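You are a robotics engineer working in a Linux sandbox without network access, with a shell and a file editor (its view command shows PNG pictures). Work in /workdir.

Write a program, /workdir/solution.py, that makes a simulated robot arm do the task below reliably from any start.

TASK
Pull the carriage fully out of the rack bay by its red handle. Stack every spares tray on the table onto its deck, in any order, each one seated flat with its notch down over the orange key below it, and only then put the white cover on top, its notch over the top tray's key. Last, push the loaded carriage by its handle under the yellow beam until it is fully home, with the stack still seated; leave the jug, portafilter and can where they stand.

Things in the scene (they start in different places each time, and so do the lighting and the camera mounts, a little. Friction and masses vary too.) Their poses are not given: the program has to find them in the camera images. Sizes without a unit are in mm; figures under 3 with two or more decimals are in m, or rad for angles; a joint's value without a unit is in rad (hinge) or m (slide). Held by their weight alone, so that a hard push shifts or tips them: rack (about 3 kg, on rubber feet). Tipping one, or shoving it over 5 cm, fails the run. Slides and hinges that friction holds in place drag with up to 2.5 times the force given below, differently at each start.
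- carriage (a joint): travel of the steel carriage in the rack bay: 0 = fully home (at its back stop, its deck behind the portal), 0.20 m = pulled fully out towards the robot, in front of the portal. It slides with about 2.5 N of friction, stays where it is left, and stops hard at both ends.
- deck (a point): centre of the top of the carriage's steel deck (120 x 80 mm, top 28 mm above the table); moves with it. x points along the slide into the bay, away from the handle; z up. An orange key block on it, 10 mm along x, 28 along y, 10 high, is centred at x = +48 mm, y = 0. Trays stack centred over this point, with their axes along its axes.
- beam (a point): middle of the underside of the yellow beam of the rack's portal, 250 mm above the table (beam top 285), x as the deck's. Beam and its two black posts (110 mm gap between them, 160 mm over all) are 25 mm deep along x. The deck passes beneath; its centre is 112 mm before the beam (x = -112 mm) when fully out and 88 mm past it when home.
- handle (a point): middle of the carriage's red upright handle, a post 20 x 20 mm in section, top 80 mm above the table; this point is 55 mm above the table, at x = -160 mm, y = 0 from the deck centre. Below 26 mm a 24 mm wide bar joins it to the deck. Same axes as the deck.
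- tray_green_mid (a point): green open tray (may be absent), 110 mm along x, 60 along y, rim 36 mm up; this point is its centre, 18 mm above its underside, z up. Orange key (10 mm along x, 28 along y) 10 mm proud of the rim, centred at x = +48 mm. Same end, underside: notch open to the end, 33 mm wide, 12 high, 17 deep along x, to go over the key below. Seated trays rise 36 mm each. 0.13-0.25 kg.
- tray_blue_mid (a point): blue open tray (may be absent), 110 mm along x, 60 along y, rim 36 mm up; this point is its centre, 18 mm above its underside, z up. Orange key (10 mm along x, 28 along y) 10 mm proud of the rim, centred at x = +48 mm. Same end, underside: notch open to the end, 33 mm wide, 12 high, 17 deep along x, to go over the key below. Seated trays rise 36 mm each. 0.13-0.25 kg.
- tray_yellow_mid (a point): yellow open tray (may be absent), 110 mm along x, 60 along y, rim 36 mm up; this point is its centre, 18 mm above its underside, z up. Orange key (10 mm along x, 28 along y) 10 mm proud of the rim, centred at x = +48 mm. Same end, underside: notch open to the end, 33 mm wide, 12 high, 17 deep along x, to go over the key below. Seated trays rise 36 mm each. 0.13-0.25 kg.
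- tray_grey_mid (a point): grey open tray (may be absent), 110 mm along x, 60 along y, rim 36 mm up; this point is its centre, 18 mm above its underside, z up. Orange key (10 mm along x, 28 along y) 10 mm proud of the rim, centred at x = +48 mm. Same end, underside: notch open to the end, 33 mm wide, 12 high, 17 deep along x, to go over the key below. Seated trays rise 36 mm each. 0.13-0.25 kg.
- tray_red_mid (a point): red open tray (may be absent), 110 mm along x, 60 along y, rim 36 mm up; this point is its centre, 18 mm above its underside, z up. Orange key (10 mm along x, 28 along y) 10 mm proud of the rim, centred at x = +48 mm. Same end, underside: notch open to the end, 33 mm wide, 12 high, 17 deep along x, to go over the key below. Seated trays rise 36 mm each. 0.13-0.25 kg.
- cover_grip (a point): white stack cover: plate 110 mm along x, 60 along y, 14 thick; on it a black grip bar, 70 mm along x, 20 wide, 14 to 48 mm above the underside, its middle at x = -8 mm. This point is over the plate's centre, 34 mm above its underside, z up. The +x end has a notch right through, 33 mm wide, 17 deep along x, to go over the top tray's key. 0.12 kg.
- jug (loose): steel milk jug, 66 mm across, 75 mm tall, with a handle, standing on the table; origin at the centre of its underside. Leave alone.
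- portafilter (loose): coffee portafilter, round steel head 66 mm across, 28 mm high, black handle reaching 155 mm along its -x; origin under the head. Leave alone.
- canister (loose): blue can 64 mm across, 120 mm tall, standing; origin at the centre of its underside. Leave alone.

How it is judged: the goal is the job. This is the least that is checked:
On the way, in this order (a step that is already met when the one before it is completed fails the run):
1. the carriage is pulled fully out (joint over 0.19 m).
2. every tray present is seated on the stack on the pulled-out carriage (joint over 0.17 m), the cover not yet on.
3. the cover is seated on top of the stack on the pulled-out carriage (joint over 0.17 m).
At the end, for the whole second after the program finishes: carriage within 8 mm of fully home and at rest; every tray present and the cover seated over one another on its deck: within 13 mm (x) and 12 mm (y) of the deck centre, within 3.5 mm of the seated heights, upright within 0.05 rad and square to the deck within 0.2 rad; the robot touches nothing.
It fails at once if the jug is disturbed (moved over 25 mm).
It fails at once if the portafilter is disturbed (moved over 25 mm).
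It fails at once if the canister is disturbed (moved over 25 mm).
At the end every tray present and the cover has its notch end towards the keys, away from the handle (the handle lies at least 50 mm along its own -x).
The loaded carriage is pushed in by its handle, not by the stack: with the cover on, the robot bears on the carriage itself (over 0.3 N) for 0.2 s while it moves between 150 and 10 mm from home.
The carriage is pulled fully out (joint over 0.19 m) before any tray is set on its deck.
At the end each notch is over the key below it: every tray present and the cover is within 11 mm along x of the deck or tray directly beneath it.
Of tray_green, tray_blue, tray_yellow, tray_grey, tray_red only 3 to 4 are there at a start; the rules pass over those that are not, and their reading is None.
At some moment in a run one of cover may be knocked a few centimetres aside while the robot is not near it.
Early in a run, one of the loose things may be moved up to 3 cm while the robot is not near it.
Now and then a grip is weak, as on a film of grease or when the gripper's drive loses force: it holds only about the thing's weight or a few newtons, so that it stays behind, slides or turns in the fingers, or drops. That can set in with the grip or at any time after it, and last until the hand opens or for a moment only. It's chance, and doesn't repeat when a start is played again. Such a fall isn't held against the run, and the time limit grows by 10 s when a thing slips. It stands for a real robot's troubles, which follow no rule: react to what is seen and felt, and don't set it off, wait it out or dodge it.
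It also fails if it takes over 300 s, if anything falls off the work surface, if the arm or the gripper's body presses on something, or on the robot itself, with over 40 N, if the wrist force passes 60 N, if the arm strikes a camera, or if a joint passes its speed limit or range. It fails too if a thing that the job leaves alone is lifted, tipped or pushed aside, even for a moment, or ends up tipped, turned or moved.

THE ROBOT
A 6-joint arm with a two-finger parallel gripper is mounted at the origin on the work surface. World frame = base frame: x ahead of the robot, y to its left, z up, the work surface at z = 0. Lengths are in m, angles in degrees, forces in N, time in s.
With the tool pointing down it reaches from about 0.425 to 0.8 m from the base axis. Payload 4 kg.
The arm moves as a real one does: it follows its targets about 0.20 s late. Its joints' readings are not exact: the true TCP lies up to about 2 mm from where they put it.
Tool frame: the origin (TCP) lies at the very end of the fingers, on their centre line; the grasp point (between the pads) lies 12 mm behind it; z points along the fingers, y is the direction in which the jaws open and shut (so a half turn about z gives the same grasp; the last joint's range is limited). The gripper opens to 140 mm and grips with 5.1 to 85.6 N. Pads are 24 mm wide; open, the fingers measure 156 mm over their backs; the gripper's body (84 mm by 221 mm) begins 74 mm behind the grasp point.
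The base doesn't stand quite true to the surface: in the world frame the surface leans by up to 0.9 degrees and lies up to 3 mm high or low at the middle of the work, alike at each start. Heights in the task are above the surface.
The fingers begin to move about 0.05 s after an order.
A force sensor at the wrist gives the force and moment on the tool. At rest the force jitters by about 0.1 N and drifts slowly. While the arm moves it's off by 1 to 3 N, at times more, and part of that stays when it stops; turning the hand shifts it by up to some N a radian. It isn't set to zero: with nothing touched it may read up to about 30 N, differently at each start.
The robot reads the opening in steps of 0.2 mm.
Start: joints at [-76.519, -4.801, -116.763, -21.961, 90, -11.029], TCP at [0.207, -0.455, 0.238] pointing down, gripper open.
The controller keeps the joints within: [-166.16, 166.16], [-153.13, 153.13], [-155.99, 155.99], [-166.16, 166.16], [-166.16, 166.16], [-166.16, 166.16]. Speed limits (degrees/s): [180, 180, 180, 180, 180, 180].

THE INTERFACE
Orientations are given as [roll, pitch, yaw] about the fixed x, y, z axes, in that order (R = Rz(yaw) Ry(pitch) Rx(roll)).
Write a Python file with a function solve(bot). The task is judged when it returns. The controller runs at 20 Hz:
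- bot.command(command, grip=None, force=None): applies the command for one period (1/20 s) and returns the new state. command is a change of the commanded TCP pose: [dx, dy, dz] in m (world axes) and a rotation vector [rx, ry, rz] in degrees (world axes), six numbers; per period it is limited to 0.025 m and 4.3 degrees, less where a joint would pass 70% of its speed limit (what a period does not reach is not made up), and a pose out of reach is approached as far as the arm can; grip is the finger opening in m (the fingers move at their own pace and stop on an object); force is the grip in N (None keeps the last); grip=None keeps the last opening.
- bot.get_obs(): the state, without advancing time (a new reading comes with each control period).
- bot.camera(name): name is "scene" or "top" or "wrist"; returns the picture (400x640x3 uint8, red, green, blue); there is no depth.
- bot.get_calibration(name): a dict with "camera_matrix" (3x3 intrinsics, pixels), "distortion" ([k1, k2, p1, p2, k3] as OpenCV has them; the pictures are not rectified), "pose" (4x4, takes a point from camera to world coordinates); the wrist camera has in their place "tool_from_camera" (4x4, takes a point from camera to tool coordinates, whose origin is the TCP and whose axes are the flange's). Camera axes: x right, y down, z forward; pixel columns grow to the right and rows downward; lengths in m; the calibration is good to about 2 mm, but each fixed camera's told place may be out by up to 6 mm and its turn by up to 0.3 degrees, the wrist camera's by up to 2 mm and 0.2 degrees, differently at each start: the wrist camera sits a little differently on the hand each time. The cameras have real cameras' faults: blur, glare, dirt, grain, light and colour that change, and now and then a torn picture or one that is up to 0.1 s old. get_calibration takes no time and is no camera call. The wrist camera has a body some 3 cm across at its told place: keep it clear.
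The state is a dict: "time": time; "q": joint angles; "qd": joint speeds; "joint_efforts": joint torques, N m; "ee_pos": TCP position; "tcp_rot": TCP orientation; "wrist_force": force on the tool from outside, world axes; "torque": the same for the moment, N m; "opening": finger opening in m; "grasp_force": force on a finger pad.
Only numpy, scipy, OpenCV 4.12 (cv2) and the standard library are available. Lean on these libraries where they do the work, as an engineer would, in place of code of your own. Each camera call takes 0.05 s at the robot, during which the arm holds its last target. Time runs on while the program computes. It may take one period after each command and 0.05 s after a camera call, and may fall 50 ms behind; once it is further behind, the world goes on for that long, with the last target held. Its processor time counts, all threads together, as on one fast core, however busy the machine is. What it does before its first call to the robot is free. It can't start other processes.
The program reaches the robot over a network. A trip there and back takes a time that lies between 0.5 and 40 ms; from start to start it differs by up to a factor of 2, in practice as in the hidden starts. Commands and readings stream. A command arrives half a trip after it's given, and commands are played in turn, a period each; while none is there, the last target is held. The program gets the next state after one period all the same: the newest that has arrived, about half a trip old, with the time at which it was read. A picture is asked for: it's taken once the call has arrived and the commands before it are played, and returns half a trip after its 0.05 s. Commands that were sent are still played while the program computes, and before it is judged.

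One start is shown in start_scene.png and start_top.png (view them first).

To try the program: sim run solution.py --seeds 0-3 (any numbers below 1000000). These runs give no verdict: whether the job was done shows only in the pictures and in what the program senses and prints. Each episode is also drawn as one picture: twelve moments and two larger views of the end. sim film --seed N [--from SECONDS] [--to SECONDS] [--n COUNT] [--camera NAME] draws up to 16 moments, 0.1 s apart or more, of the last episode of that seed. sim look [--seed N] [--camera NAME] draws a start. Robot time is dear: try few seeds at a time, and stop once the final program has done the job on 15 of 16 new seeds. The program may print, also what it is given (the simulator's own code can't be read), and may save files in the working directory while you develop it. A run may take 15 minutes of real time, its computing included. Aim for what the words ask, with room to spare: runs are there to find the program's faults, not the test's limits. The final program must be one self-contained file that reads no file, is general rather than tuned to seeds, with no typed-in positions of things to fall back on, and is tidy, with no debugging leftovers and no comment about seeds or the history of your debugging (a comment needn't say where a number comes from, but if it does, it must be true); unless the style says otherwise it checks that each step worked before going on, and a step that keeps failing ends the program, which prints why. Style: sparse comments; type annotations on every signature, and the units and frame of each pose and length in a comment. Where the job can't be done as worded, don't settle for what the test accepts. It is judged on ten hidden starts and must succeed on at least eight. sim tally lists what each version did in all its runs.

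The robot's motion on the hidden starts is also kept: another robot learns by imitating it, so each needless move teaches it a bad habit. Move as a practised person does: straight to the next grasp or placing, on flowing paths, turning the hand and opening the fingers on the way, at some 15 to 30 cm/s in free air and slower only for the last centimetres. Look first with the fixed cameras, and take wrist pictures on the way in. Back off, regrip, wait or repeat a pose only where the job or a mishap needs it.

```bash
cd /workdir; ls -la; sim --help; nproc; python3 -V
```

View /workdir/start_scene.png

View /workdir/start_top.png

```text
total 516
drwxr-xr-x  3 agent agent   4096 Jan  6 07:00 .
drwxr-xr-x 23 root  root    4096 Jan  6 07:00 ..
drwxr-xr-x  2 agent agent   4096 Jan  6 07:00 pics
-rw-r--r--  1 agent agent 289240 Jan  1  1970 start_scene.png
-rw-r--r--  1 agent agent 223036 Jan  1  1970 start_top.png
usage: sim [-h] {run,look,film,tally} ...

positional arguments:
  {run,look,film,tally}

options:
  -h, --help            show this help message and exit
4
Python 3.13.15
```

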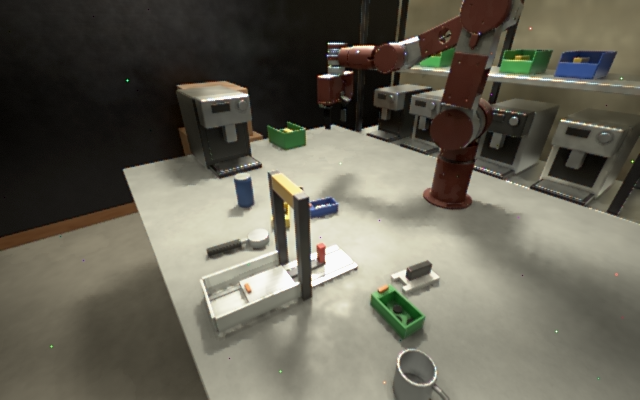

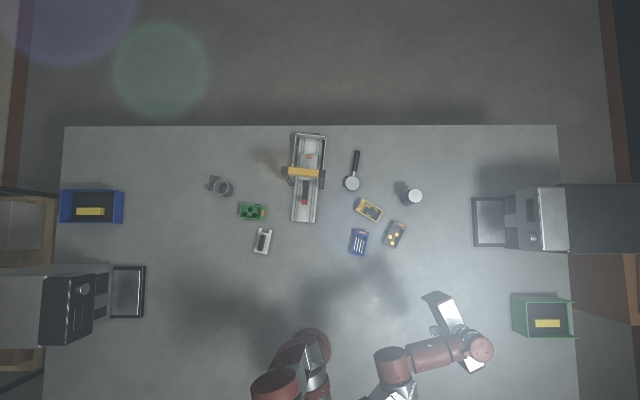

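```bash
cd /workdir; for c in run look film tally; do sim $c --help; done; ls pics; python3 -c "import cv2,scipy,numpy;print(cv2.__version__,scipy.__version__,numpy.__version__)"; pip list 2>/dev/null; sim tally
```

```text
usage: sim run [-h] [--seeds SEEDS] [--film] program

positional arguments:
  program

options:
  -h, --help     show this help message and exit
  --seeds SEEDS
  --film
usage: sim look [-h] [--seed SEED] [--camera CAMERA]

options:
  -h, --help       show this help message and exit
  --seed SEED
  --camera CAMERA
usage: sim film [-h] [--seed SEED] [--from START] [--to STOP] [--n N]
                [--camera CAMERA]

options:
  -h, --help       show this help message and exit
  --seed SEED
  --from START
  --to STOP
  --n N
  --camera CAMERA
usage: sim tally [-h] [program]

positional arguments:
  program

options:
  -h, --help  show this help message and exit
4.12.0 1.16.1 2.3.5
no runs yet
```

```bash
cd /workdir; for s in 1 2 3; do for c in scene top wrist; do sim look --seed $s --camera $c; done; done; ls pics
```

```text
picture: /workdir/pics/look_1.png
picture: /workdir/pics/look_2.png
picture: /workdir/pics/look_3.png
picture: /workdir/pics/look_4.png
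picture: /workdir/pics/look_5.png
picture: /workdir/pics/look_6.png
picture: /workdir/pics/look_7.png
picture: /workdir/pics/look_8.png
picture: /workdir/pics/look_9.png
look_1.png
look_2.png
look_3.png
look_4.png
look_5.png
look_6.png
look_7.png
look_8.png
look_9.png
```

```bash
cd /workdir; python3 -c "
import cv2,numpy as np
im=[cv2.imread(f'pics/look_{i}.png') for i in range(1,10)]
print([i.shape for i in im])
cv2.imwrite('m.png',np.vstack([np.hstack(im[i*3:i*3+3]) for i in range(3)]))"
```

View /workdir/m.png

```text
[(400, 640, 3), (400, 640, 3), (400, 640, 3), (400, 640, 3), (400, 640, 3), (400, 640, 3), (400, 640, 3), (400, 640, 3), (400, 640, 3)]
```

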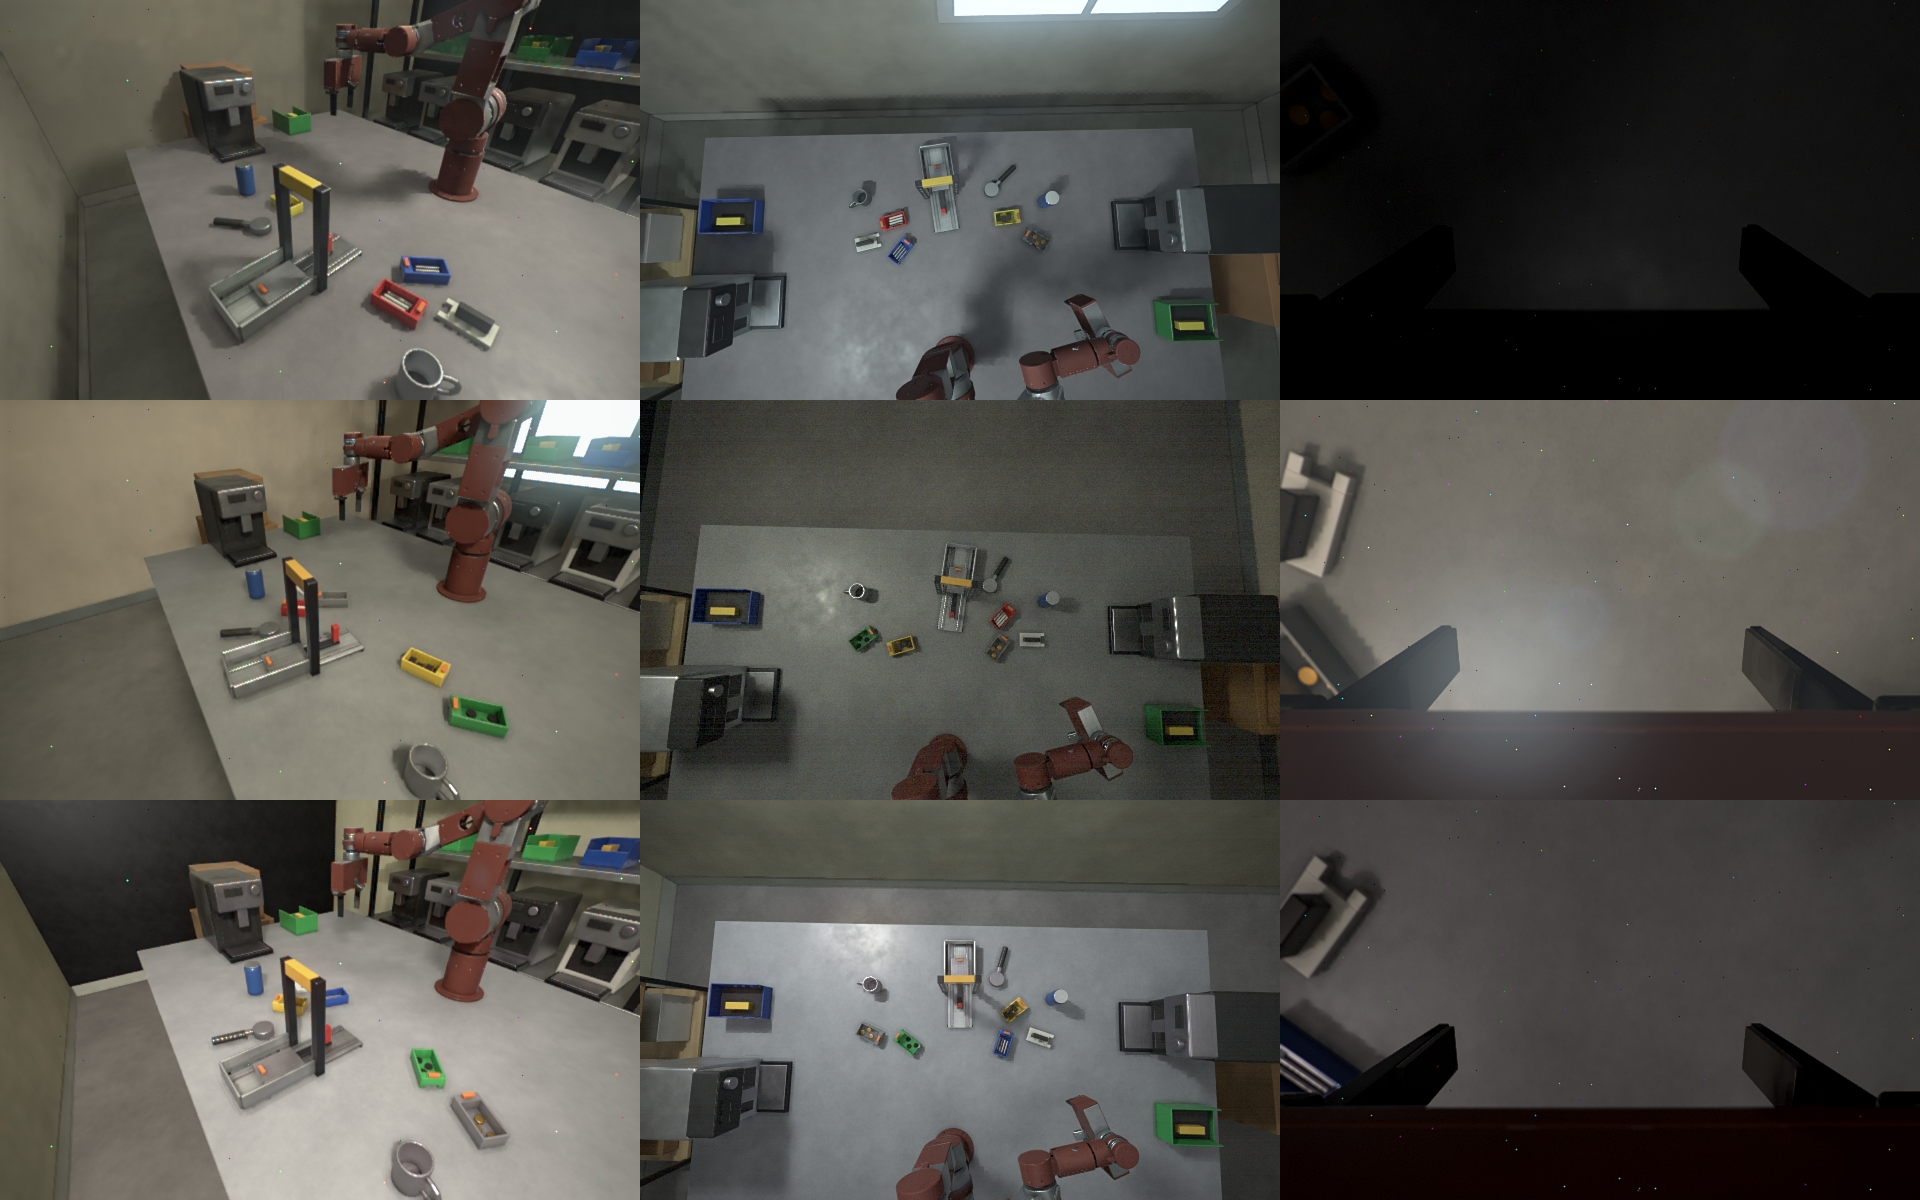

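```bash
cd /workdir; mkdir -p dev data; cat > dev/snap.py <<'E'
import numpy as np, pickle, os, time
def solve(bot):
    o=bot.get_obs()
    d={'obs':o,'cal':{n:bot.get_calibration(n) for n in('scene','top','wrist')}}
    d['img']={n:[bot.camera(n) for _ in range(3)] for n in('scene','top','wrist')}
    k=len(os.listdir('/workdir/data'))
    np.set_printoptions(precision=4,suppress=True)
    print(o);print(d['cal']); print(os.getcwd())
    pickle.dump(d,open(f'/workdir/data/snap_{k}_{os.getpid()}.pkl','wb'))
E
time sim run dev/snap.py --seeds 0-1; ls data pics
```

```text
seed 0: ran (2.05 s)
  peaks (forces smoothed over 0.04 s; joint_speed as a share of its limit): {'wrist_N': 0.11, 'joint_speed': 0.0}
  printed:
    {'time': 0.0, 'q': array([ -76.5203,   -4.7973, -117.2952,  -21.6918,   89.9999,  -11.0299]), 'qd': array([-0.0729, -0.0057,  0.0092, -0.0212, -0.0846,  0.0192]), 'joint_efforts': array([  0.1468, -26.3818,  25.6868,  -6.0654,   0.0061,   0.0017]), 'ee_pos': array([ 0.2063, -0.4503,  0.2326]), 'tcp_rot': array([-179.8458,    0.7912,  -65.4894]), 'wrist_force': array([  5.5547,  10.87  , -18.2196]), 'torque': array([ 0.3358, -0.0179,  0.0922]), 'grasp_force': 0.0, 'opening': 0.140544}
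    {'scene': {'camera_matrix': array([[291.0111,   0.    , 317.7278],
           [  0.    , 291.0111, 204.2333],
           [  0.    ,   0.    ,   1.    ]]), 'distortion': array([0., 0., 0., 0., 0.]), 'pose': array([[-0.8403,  0.2956, -0.4546,  0.9874],
           [ 0.5421,  0.474 , -0.6939,  0.529 ],
           [ 0.0104, -0.8295, -0.5585,  0.595 ],
           [ 0.    ,  0.    ,  0.    ,  1.    ]])}, 'top': {'camera_matrix': array([[291.0111,   0.    , 317.7278],
           [  0.    , 291.0111, 204.2333],
           [  0.    ,   0.    ,   1.    ]]), 'distortion': array([0., 0., 0., 0., 0.]), 'pose': array([[-0.0073, -0.9938,  0.111 ,  0.5129],
           [-1.    ,  0.0067, -0.006 , -0.0312],
           [ 0.0052, -0.1111, -0.9938,  1.2938],
           [ 0.    ,  0.    ,  0.    ,  1.    ]])}, 'wrist': {'camera_matrix': array([[391.39,   0.  , 319.61],
           [  0.  , 390.83, 195.37],
           [  0.  ,   0.  ,   1.  ]]), 'distortion': array([-0.0549,  0.062 ,  0.0002, -0.    , -0.021 ]), 'tool_from_camera': array([[ 0.0004, -0.9736, -0.2281,  0.0687],
           [ 1.    ,  0.0005, -0.0006, -0.0004],
           [ 0.0007, -0.2281,  0.9736, -0.1815],
           [ 0.    ,  0.    ,  0.    ,  1.    ]])}}
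    /workdir
seed 1: ran (1.97 s)
  peaks (forces smoothed over 0.04 s; joint_speed as a share of its limit): {'wrist_N': 0.11, 'joint_speed': 0.0}
  printed:
    {'time': 0.0, 'q': array([ -76.5201,   -4.7971, -117.2955,  -21.692 ,   90.    ,  -11.0294]), 'qd': array([-0.0967,  0.0111,  0.0142, -0.0083, -0.0185,  0.0492]), 'joint_efforts': array([  0.1476, -26.3868,  25.6887,  -6.0648,   0.0103,   0.0038]), 'ee_pos': array([ 0.2063, -0.4503,  0.2326]), 'tcp_rot': array([-179.8458,    0.7915,  -65.4897]), 'wrist_force': array([  1.6723, -10.2245,  -4.6944]), 'torque': array([0.0272, 0.0049, 0.0062]), 'grasp_force': 0.0, 'opening': 0.140544}
    {'scene': {'camera_matrix': array([[291.0111,   0.    , 317.7278],
           [  0.    , 291.0111, 204.2333],
           [  0.    ,   0.    ,   1.    ]]), 'distortion': array([0., 0., 0., 0., 0.]), 'pose': array([[-0.8234,  0.303 , -0.4798,  0.99  ],
           [ 0.5674,  0.4515, -0.6886,  0.5074],
           [ 0.008 , -0.8393, -0.5437,  0.5566],
           [ 0.    ,  0.    ,  0.    ,  1.    ]])}, 'top': {'camera_matrix': array([[291.0111,   0.    , 317.7278],
           [  0.    , 291.0111, 204.2333],
           [  0.    ,   0.    ,   1.    ]]), 'distortion': array([0., 0., 0., 0., 0.]), 'pose': array([[-0.0201, -0.9925,  0.1203,  0.4955],
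           [-0.9998,  0.0199, -0.0024, -0.0205],
           [ 0.    , -0.1203, -0.9927,  1.3149],
           [ 0.    ,  0.    ,  0.    ,  1.    ]])}, 'wrist': {'camera_matrix': array([[391.39,   0.  , 319.61],
           [  0.  , 390.83, 195.37],
           [  0.  ,   0.  ,   1.  ]]), 'distortion': array([-0.0549,  0.062 ,  0.0002, -0.    , -0.021 ]), 'tool_from_camera': array([[ 0.0004, -0.9736, -0.2281,  0.0687],
           [ 1.    ,  0.0005, -0.0006, -0.0004],
           [ 0.0007, -0.2281,  0.9736, -0.1815],
           [ 0.    ,  0.    ,  0.    ,  1.    ]])}}
    /workdir
2 run
data:
snap_0_1418.pkl
snap_1_1419.pkl

pics:
look_1.png
look_2.png
look_3.png
look_4.png
look_5.png
look_6.png
look_7.png
look_8.png
look_9.png

real	0m3.797s
user	0m0.022s
sys	0m0.004s
```

```bash
cd /workdir; cat > dev/snap.py <<'E'
import numpy as np, pickle, os, time
def solve(bot):
    o=bot.get_obs()
    d={'obs':o,'cal':{n:bot.get_calibration(n) for n in('scene','top','wrist')}}
    d['img']={n:[bot.camera(n) for _ in range(3)] for n in('scene','top')}
    print(os.getpid(), bot.get_obs()['time'])
    pickle.dump(d,open(f'/workdir/data/snap_{os.getpid()}.pkl','wb'))
E
mv data/snap_0_* data/s0.pkl; mv data/snap_1_* data/s1.pkl
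sim run dev/snap.py --seeds 2-15 > out.txt; python3 - <<'E'
import re,os
t=open('/workdir/out.txt').read()
for s,p,tt in re.findall(r'seed (\d+):.*?printed:\s+(\d+) (\S+)',t,re.S):
    os.rename(f'/workdir/data/snap_{p}.pkl',f'/workdir/data/s{s}.pkl');print(s,tt)
import pickle,cv2,numpy as np
T=[];S=[]
for s in range(16):
    d=pickle.load(open(f'/workdir/data/s{s}.pkl','rb'))
    T.append(cv2.resize(d['img']['top'][0][110:280,180:460,::-1],None,fx=2.4,fy=2.4,interpolation=cv2.INTER_CUBIC))
    S.append(cv2.resize(d['img']['scene'][0][130:400,160:560,::-1],None,fx=1.6,fy=1.6,interpolation=cv2.INTER_CUBIC))
for n,A in(('t',T),('s',S)):
  for k in range(2):
    B=A[k*8:k*8+8]+[A[0]*0]
    cv2.imwrite(f'/workdir/{n}{k}.png',np.vstack([np.hstack(B[i*3:i*3+3]) for i in range(3)]))
E
```

View /workdir/t0.png

View /workdir/t1.png

View /workdir/s0.png

```text
2 0.4333
3 0.4583
4 0.5
5 0.4333
6 0.4583
7 0.525
8 0.525
9 0.45
10 0.5167
11 0.4333
12 0.4833
13 0.4417
14 0.5
15 0.45
```

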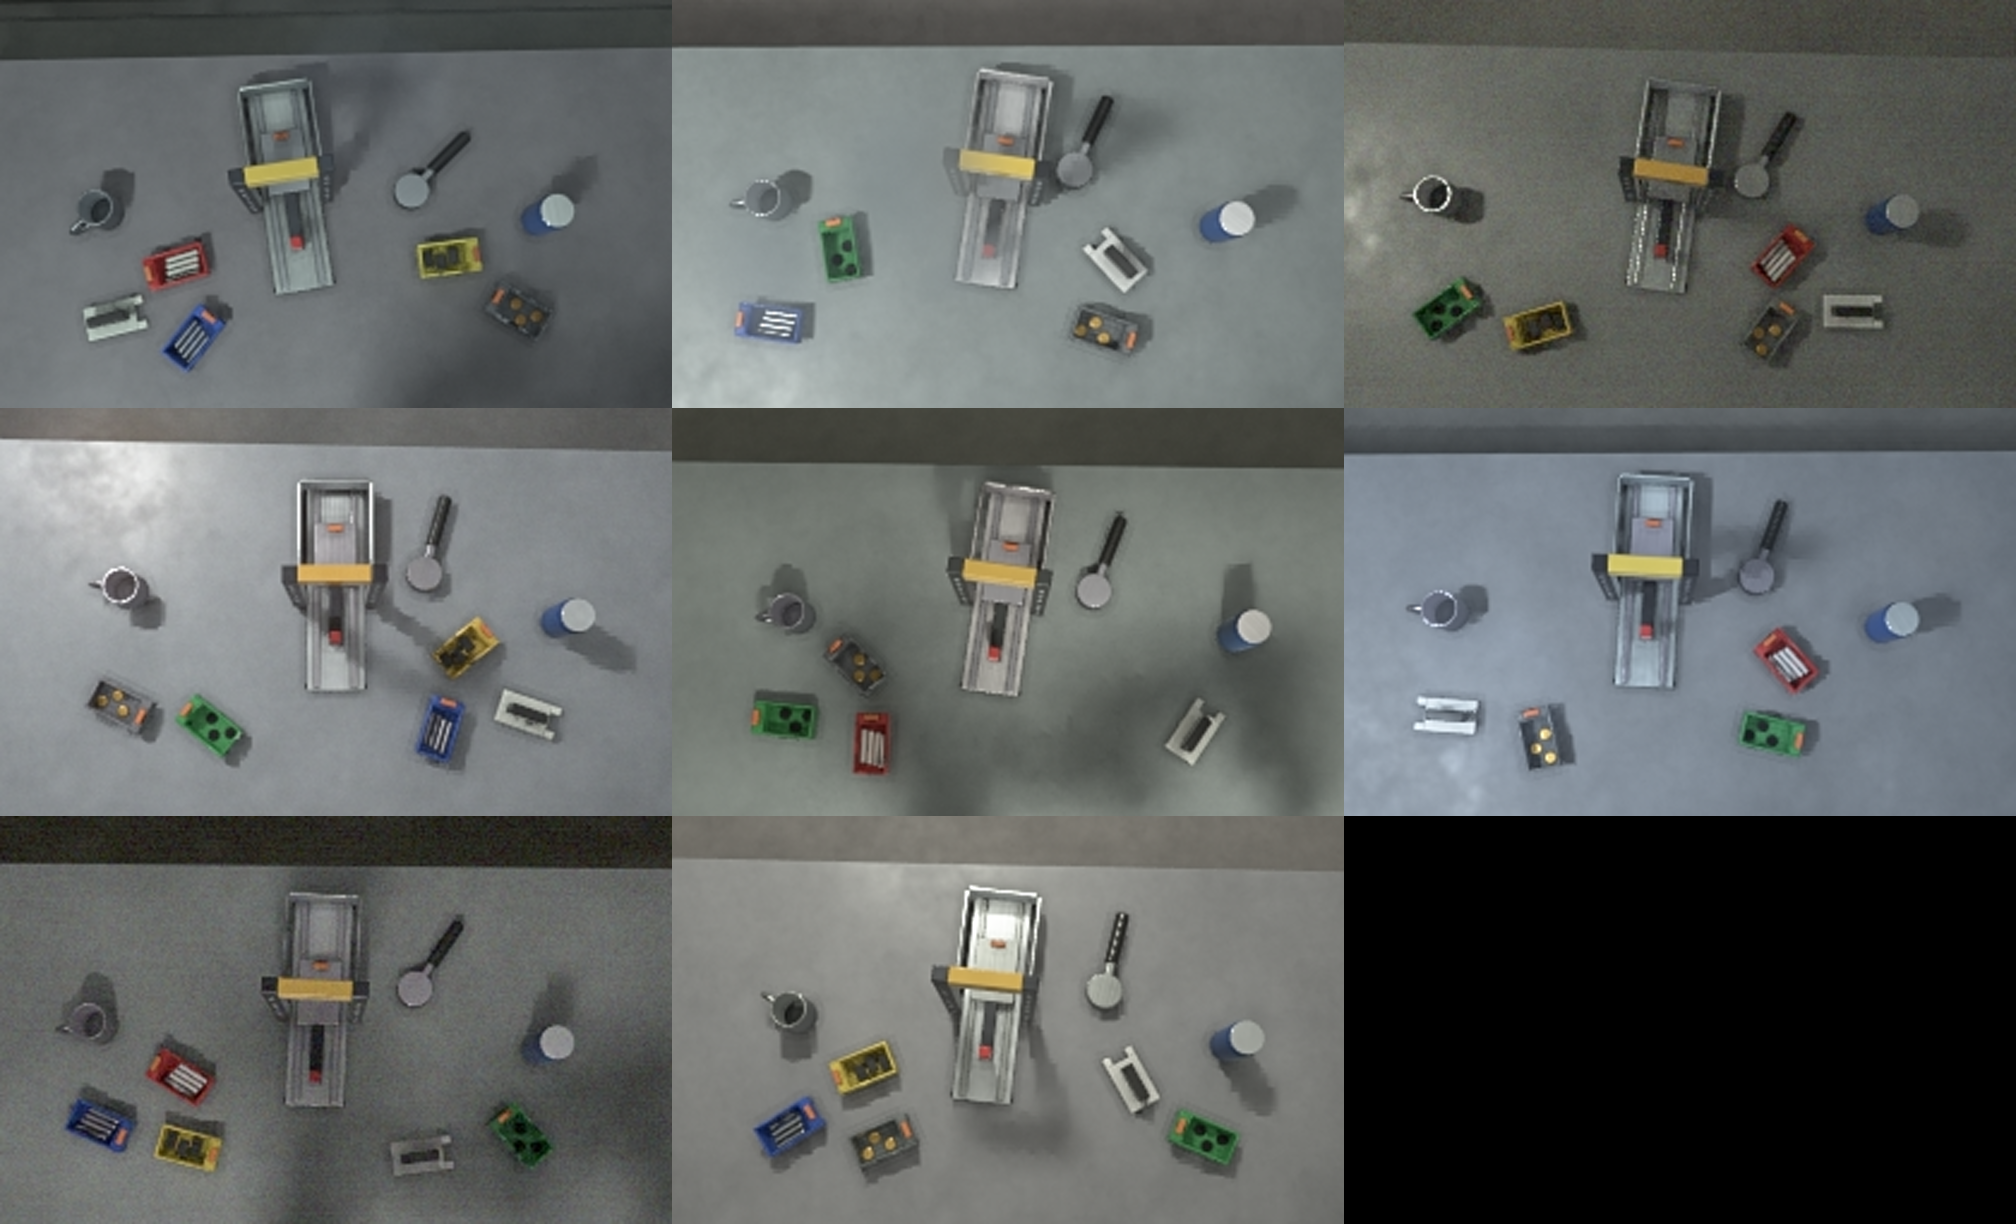

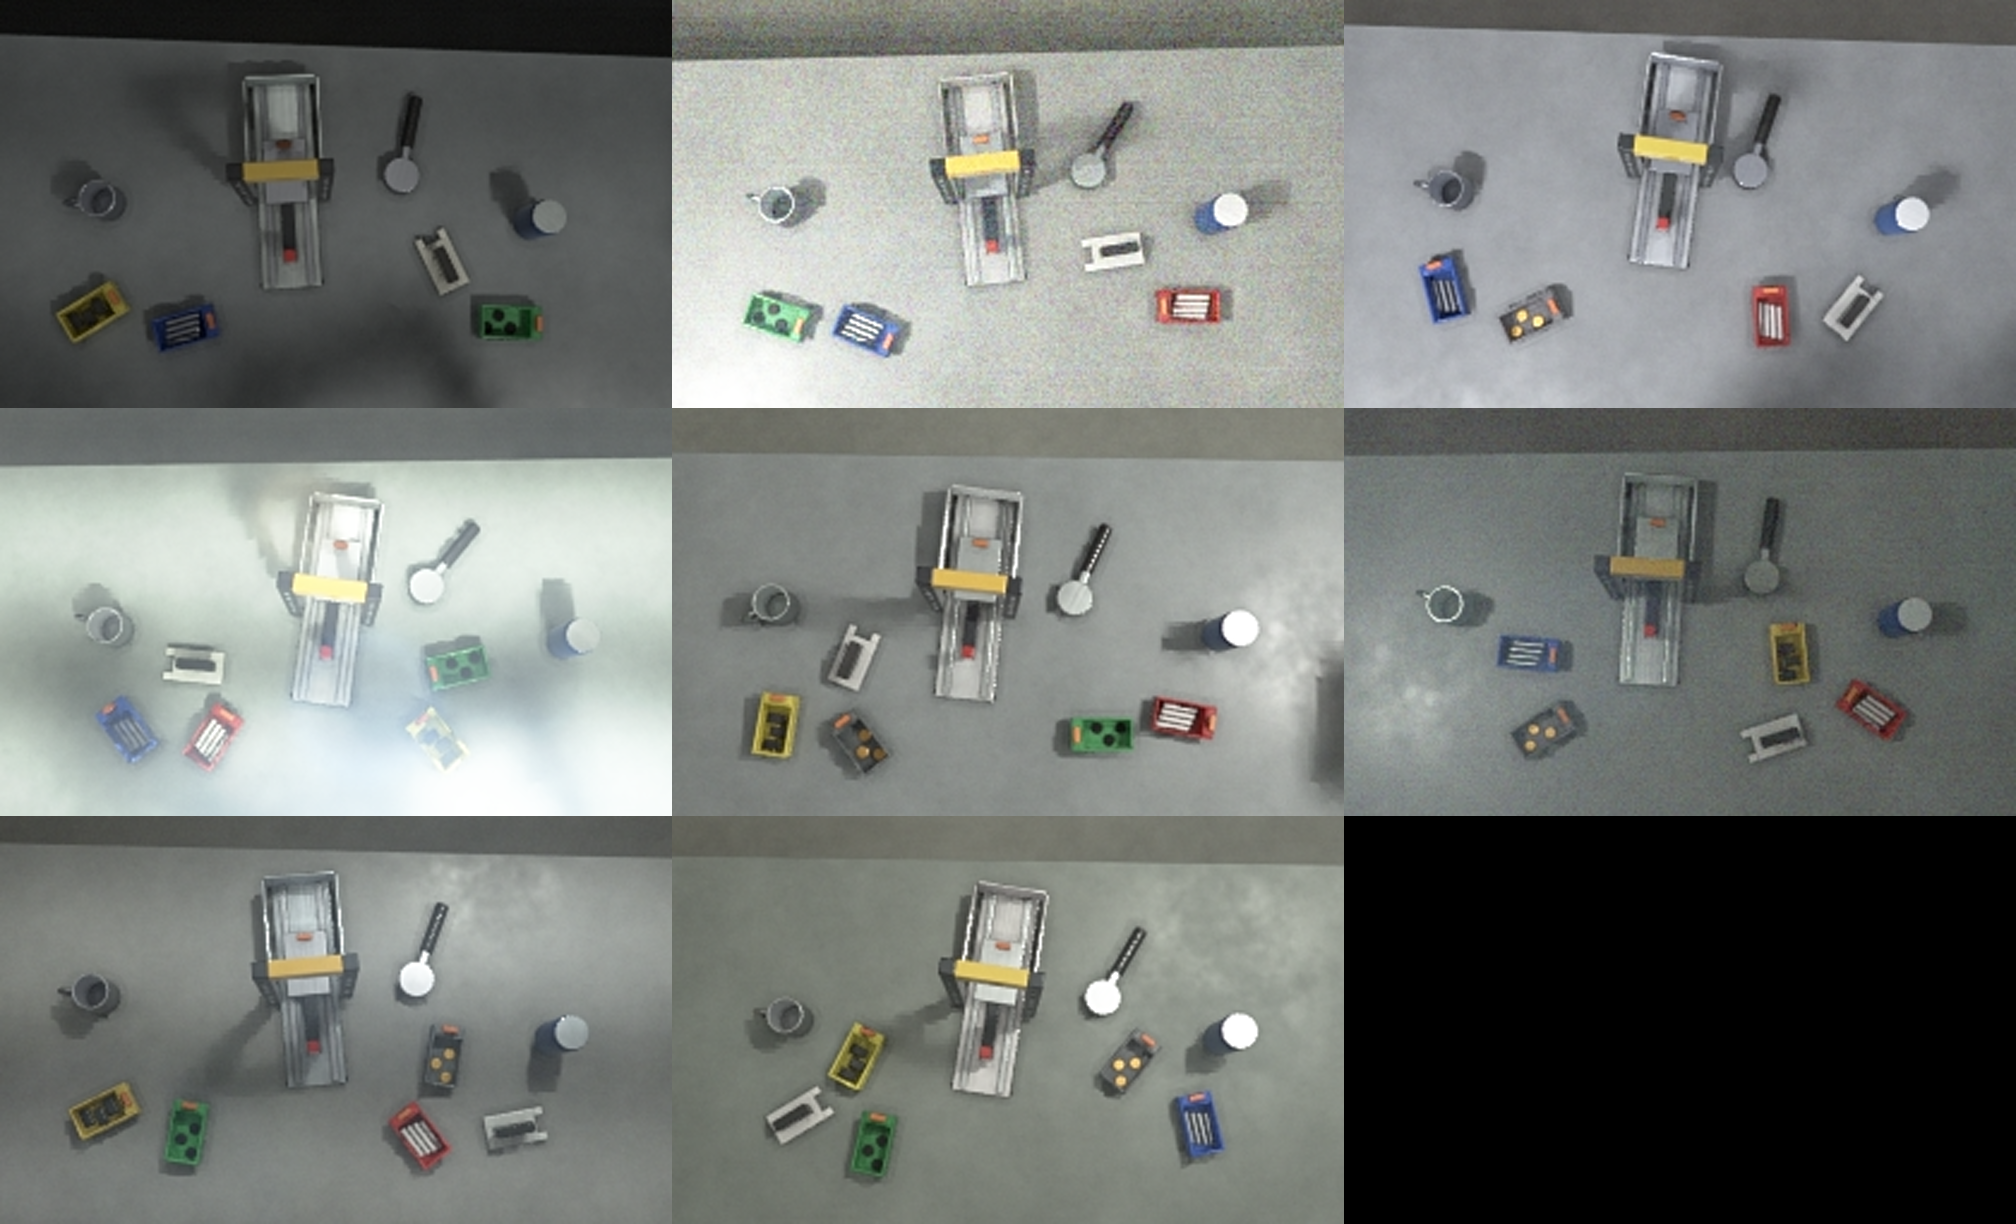

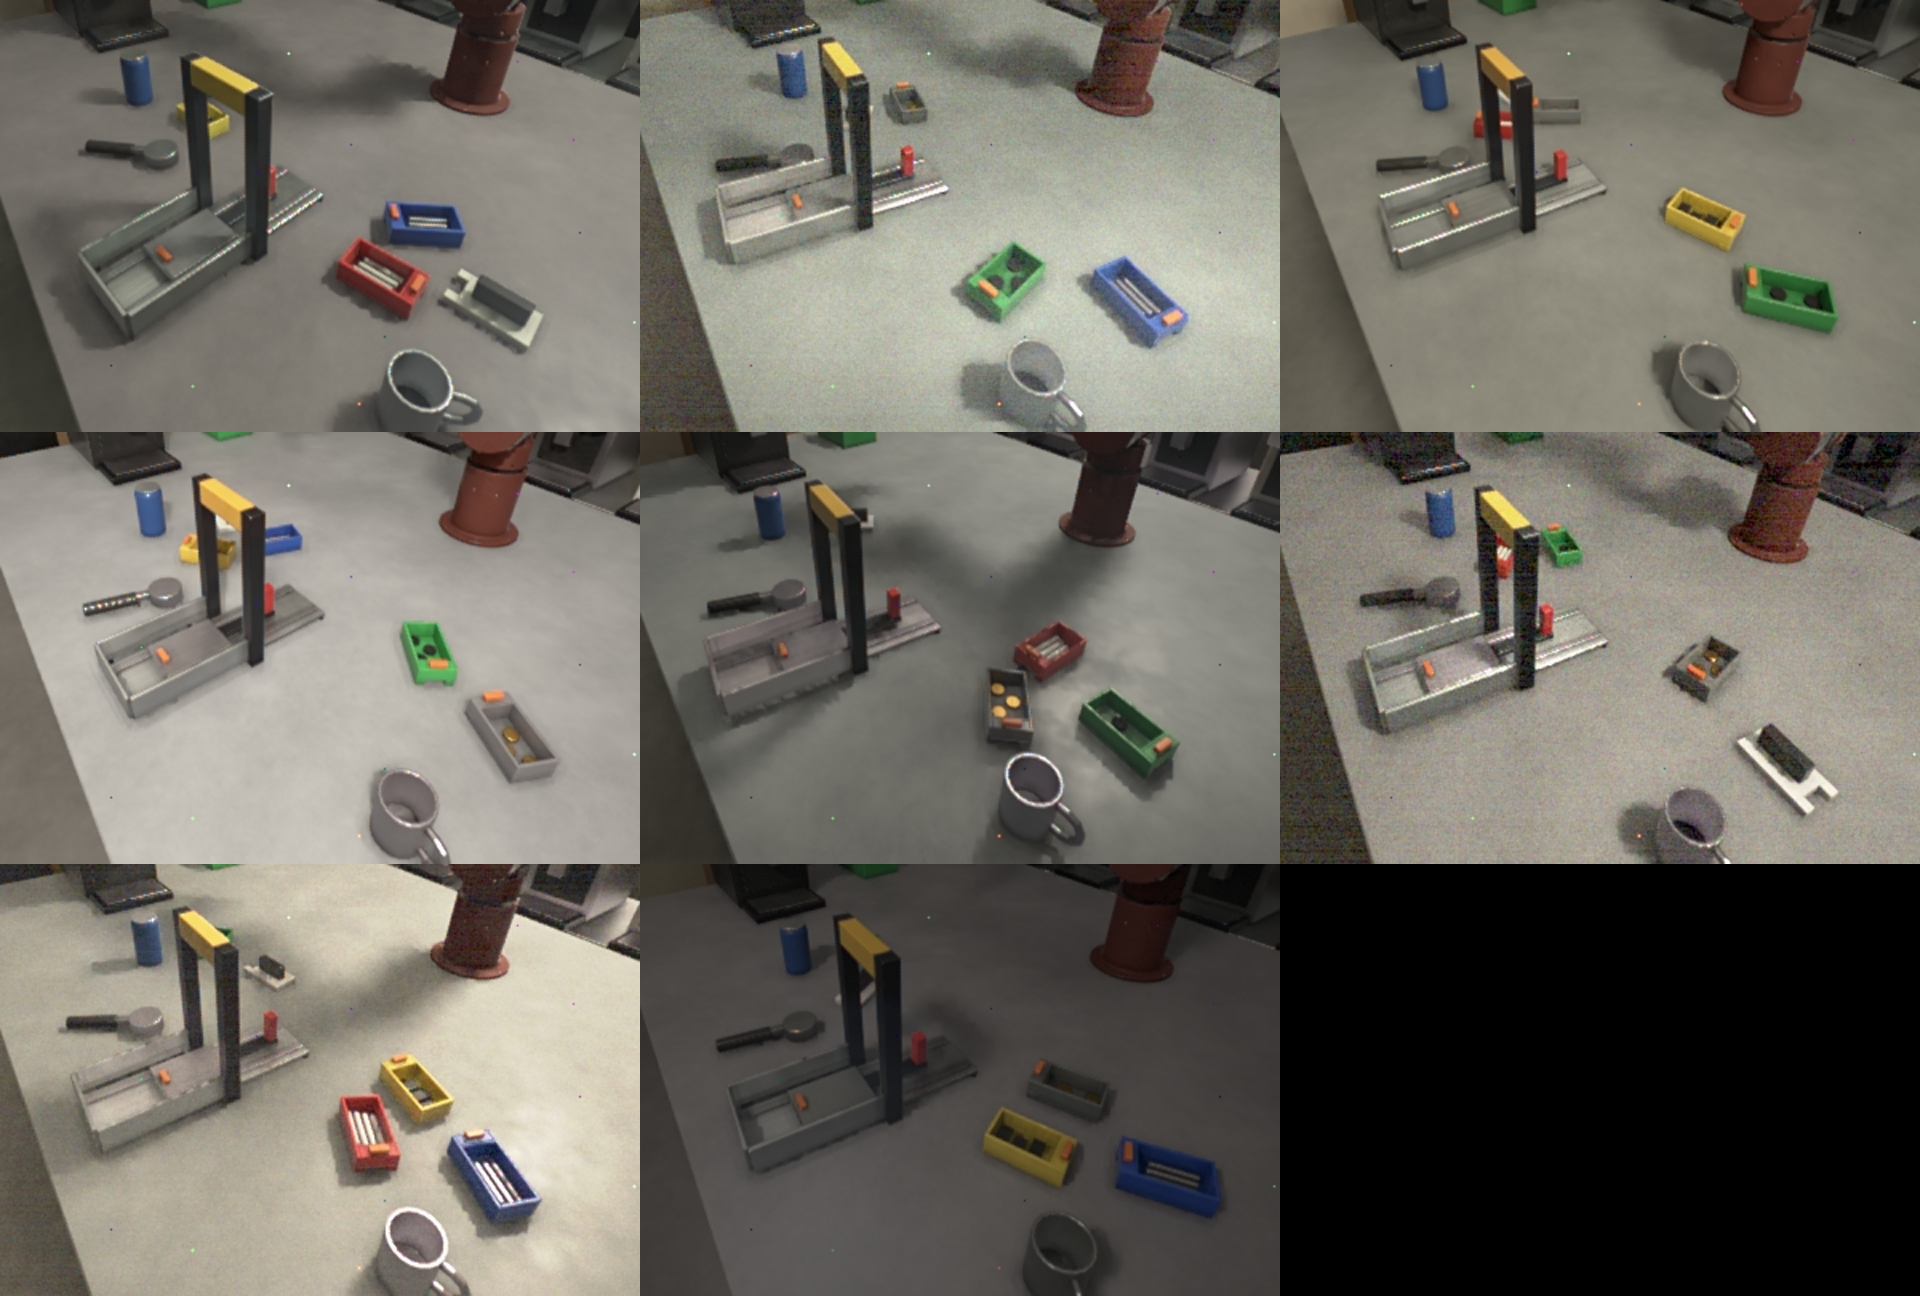

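```bash
cd /workdir; cat > dev/rect.py <<'E'
import pickle,cv2,numpy as np
def rect(img,cal,z,res=0.002,x0=.95,y0=.55,nx=300,ny=550):
    X,Y=np.meshgrid(x0-np.arange(nx)*res,y0-np.arange(ny)*res,indexing='ij')
    P=np.stack([X,Y,X*0+z],-1); T=cal['pose']; C=(P-T[:3,3])@T[:3,:3]; u=C@cal['camera_matrix'].T; u=(u[...,:2]/u[...,2:]).astype('f4')
    return cv2.remap(img,u,None,cv2.INTER_CUBIC)
A=[]
for s in (0,3,6,11):
    d=pickle.load(open(f'data/s{s}.pkl','rb'))
    im=np.mean(d['img']['top'],0).astype('u1')
    r=rect(im,d['cal']['top'],.036,res=.001,x0=.8,y0=.48,nx=420,ny=960)[...,::-1].copy()
    for x in range(0,420,100): r[x,::4]=255
    for y in range(80,960,100): r[::4,y]=255
    A.append(r)
    print([[round(float(i.mean()),1) for i in d['img'][n]] for n in ('top','scene')])
cv2.imwrite('m.png',np.vstack([np.hstack(A[:2]),np.hstack(A[2:])]))
d=pickle.load(open('data/s0.pkl','rb'));e=pickle.load(open('data/s1.pkl','rb'))
print([i.mean() for i in d['img']['wrist']+e['img']['wrist']])
w=d['img']['wrist'][0]
cv2.imwrite('w.png',np.hstack([np.clip(w*6.,0,255).astype('u1'),e['img']['wrist'][0]])[...,::-1])
E
python3 dev/rect.py
```

View /workdir/m.png

View /workdir/w.png

```text
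[[89.3, 89.6, 88.5], [88.0, 87.8, 89.4]]
[[95.6, 95.5, 95.4], [107.4, 107.4, 106.3]]
[[90.8, 89.9, 87.6], [123.9, 124.1, 124.2]]
[[154.6, 150.7, 155.4], [65.9, 64.5, 65.1]]
[np.float64(17.655252604166666), np.float64(11.0065625), np.float64(10.99819140625), np.float64(136.66943489583332), np.float64(127.27588020833333), np.float64(126.90319010416667)]
```

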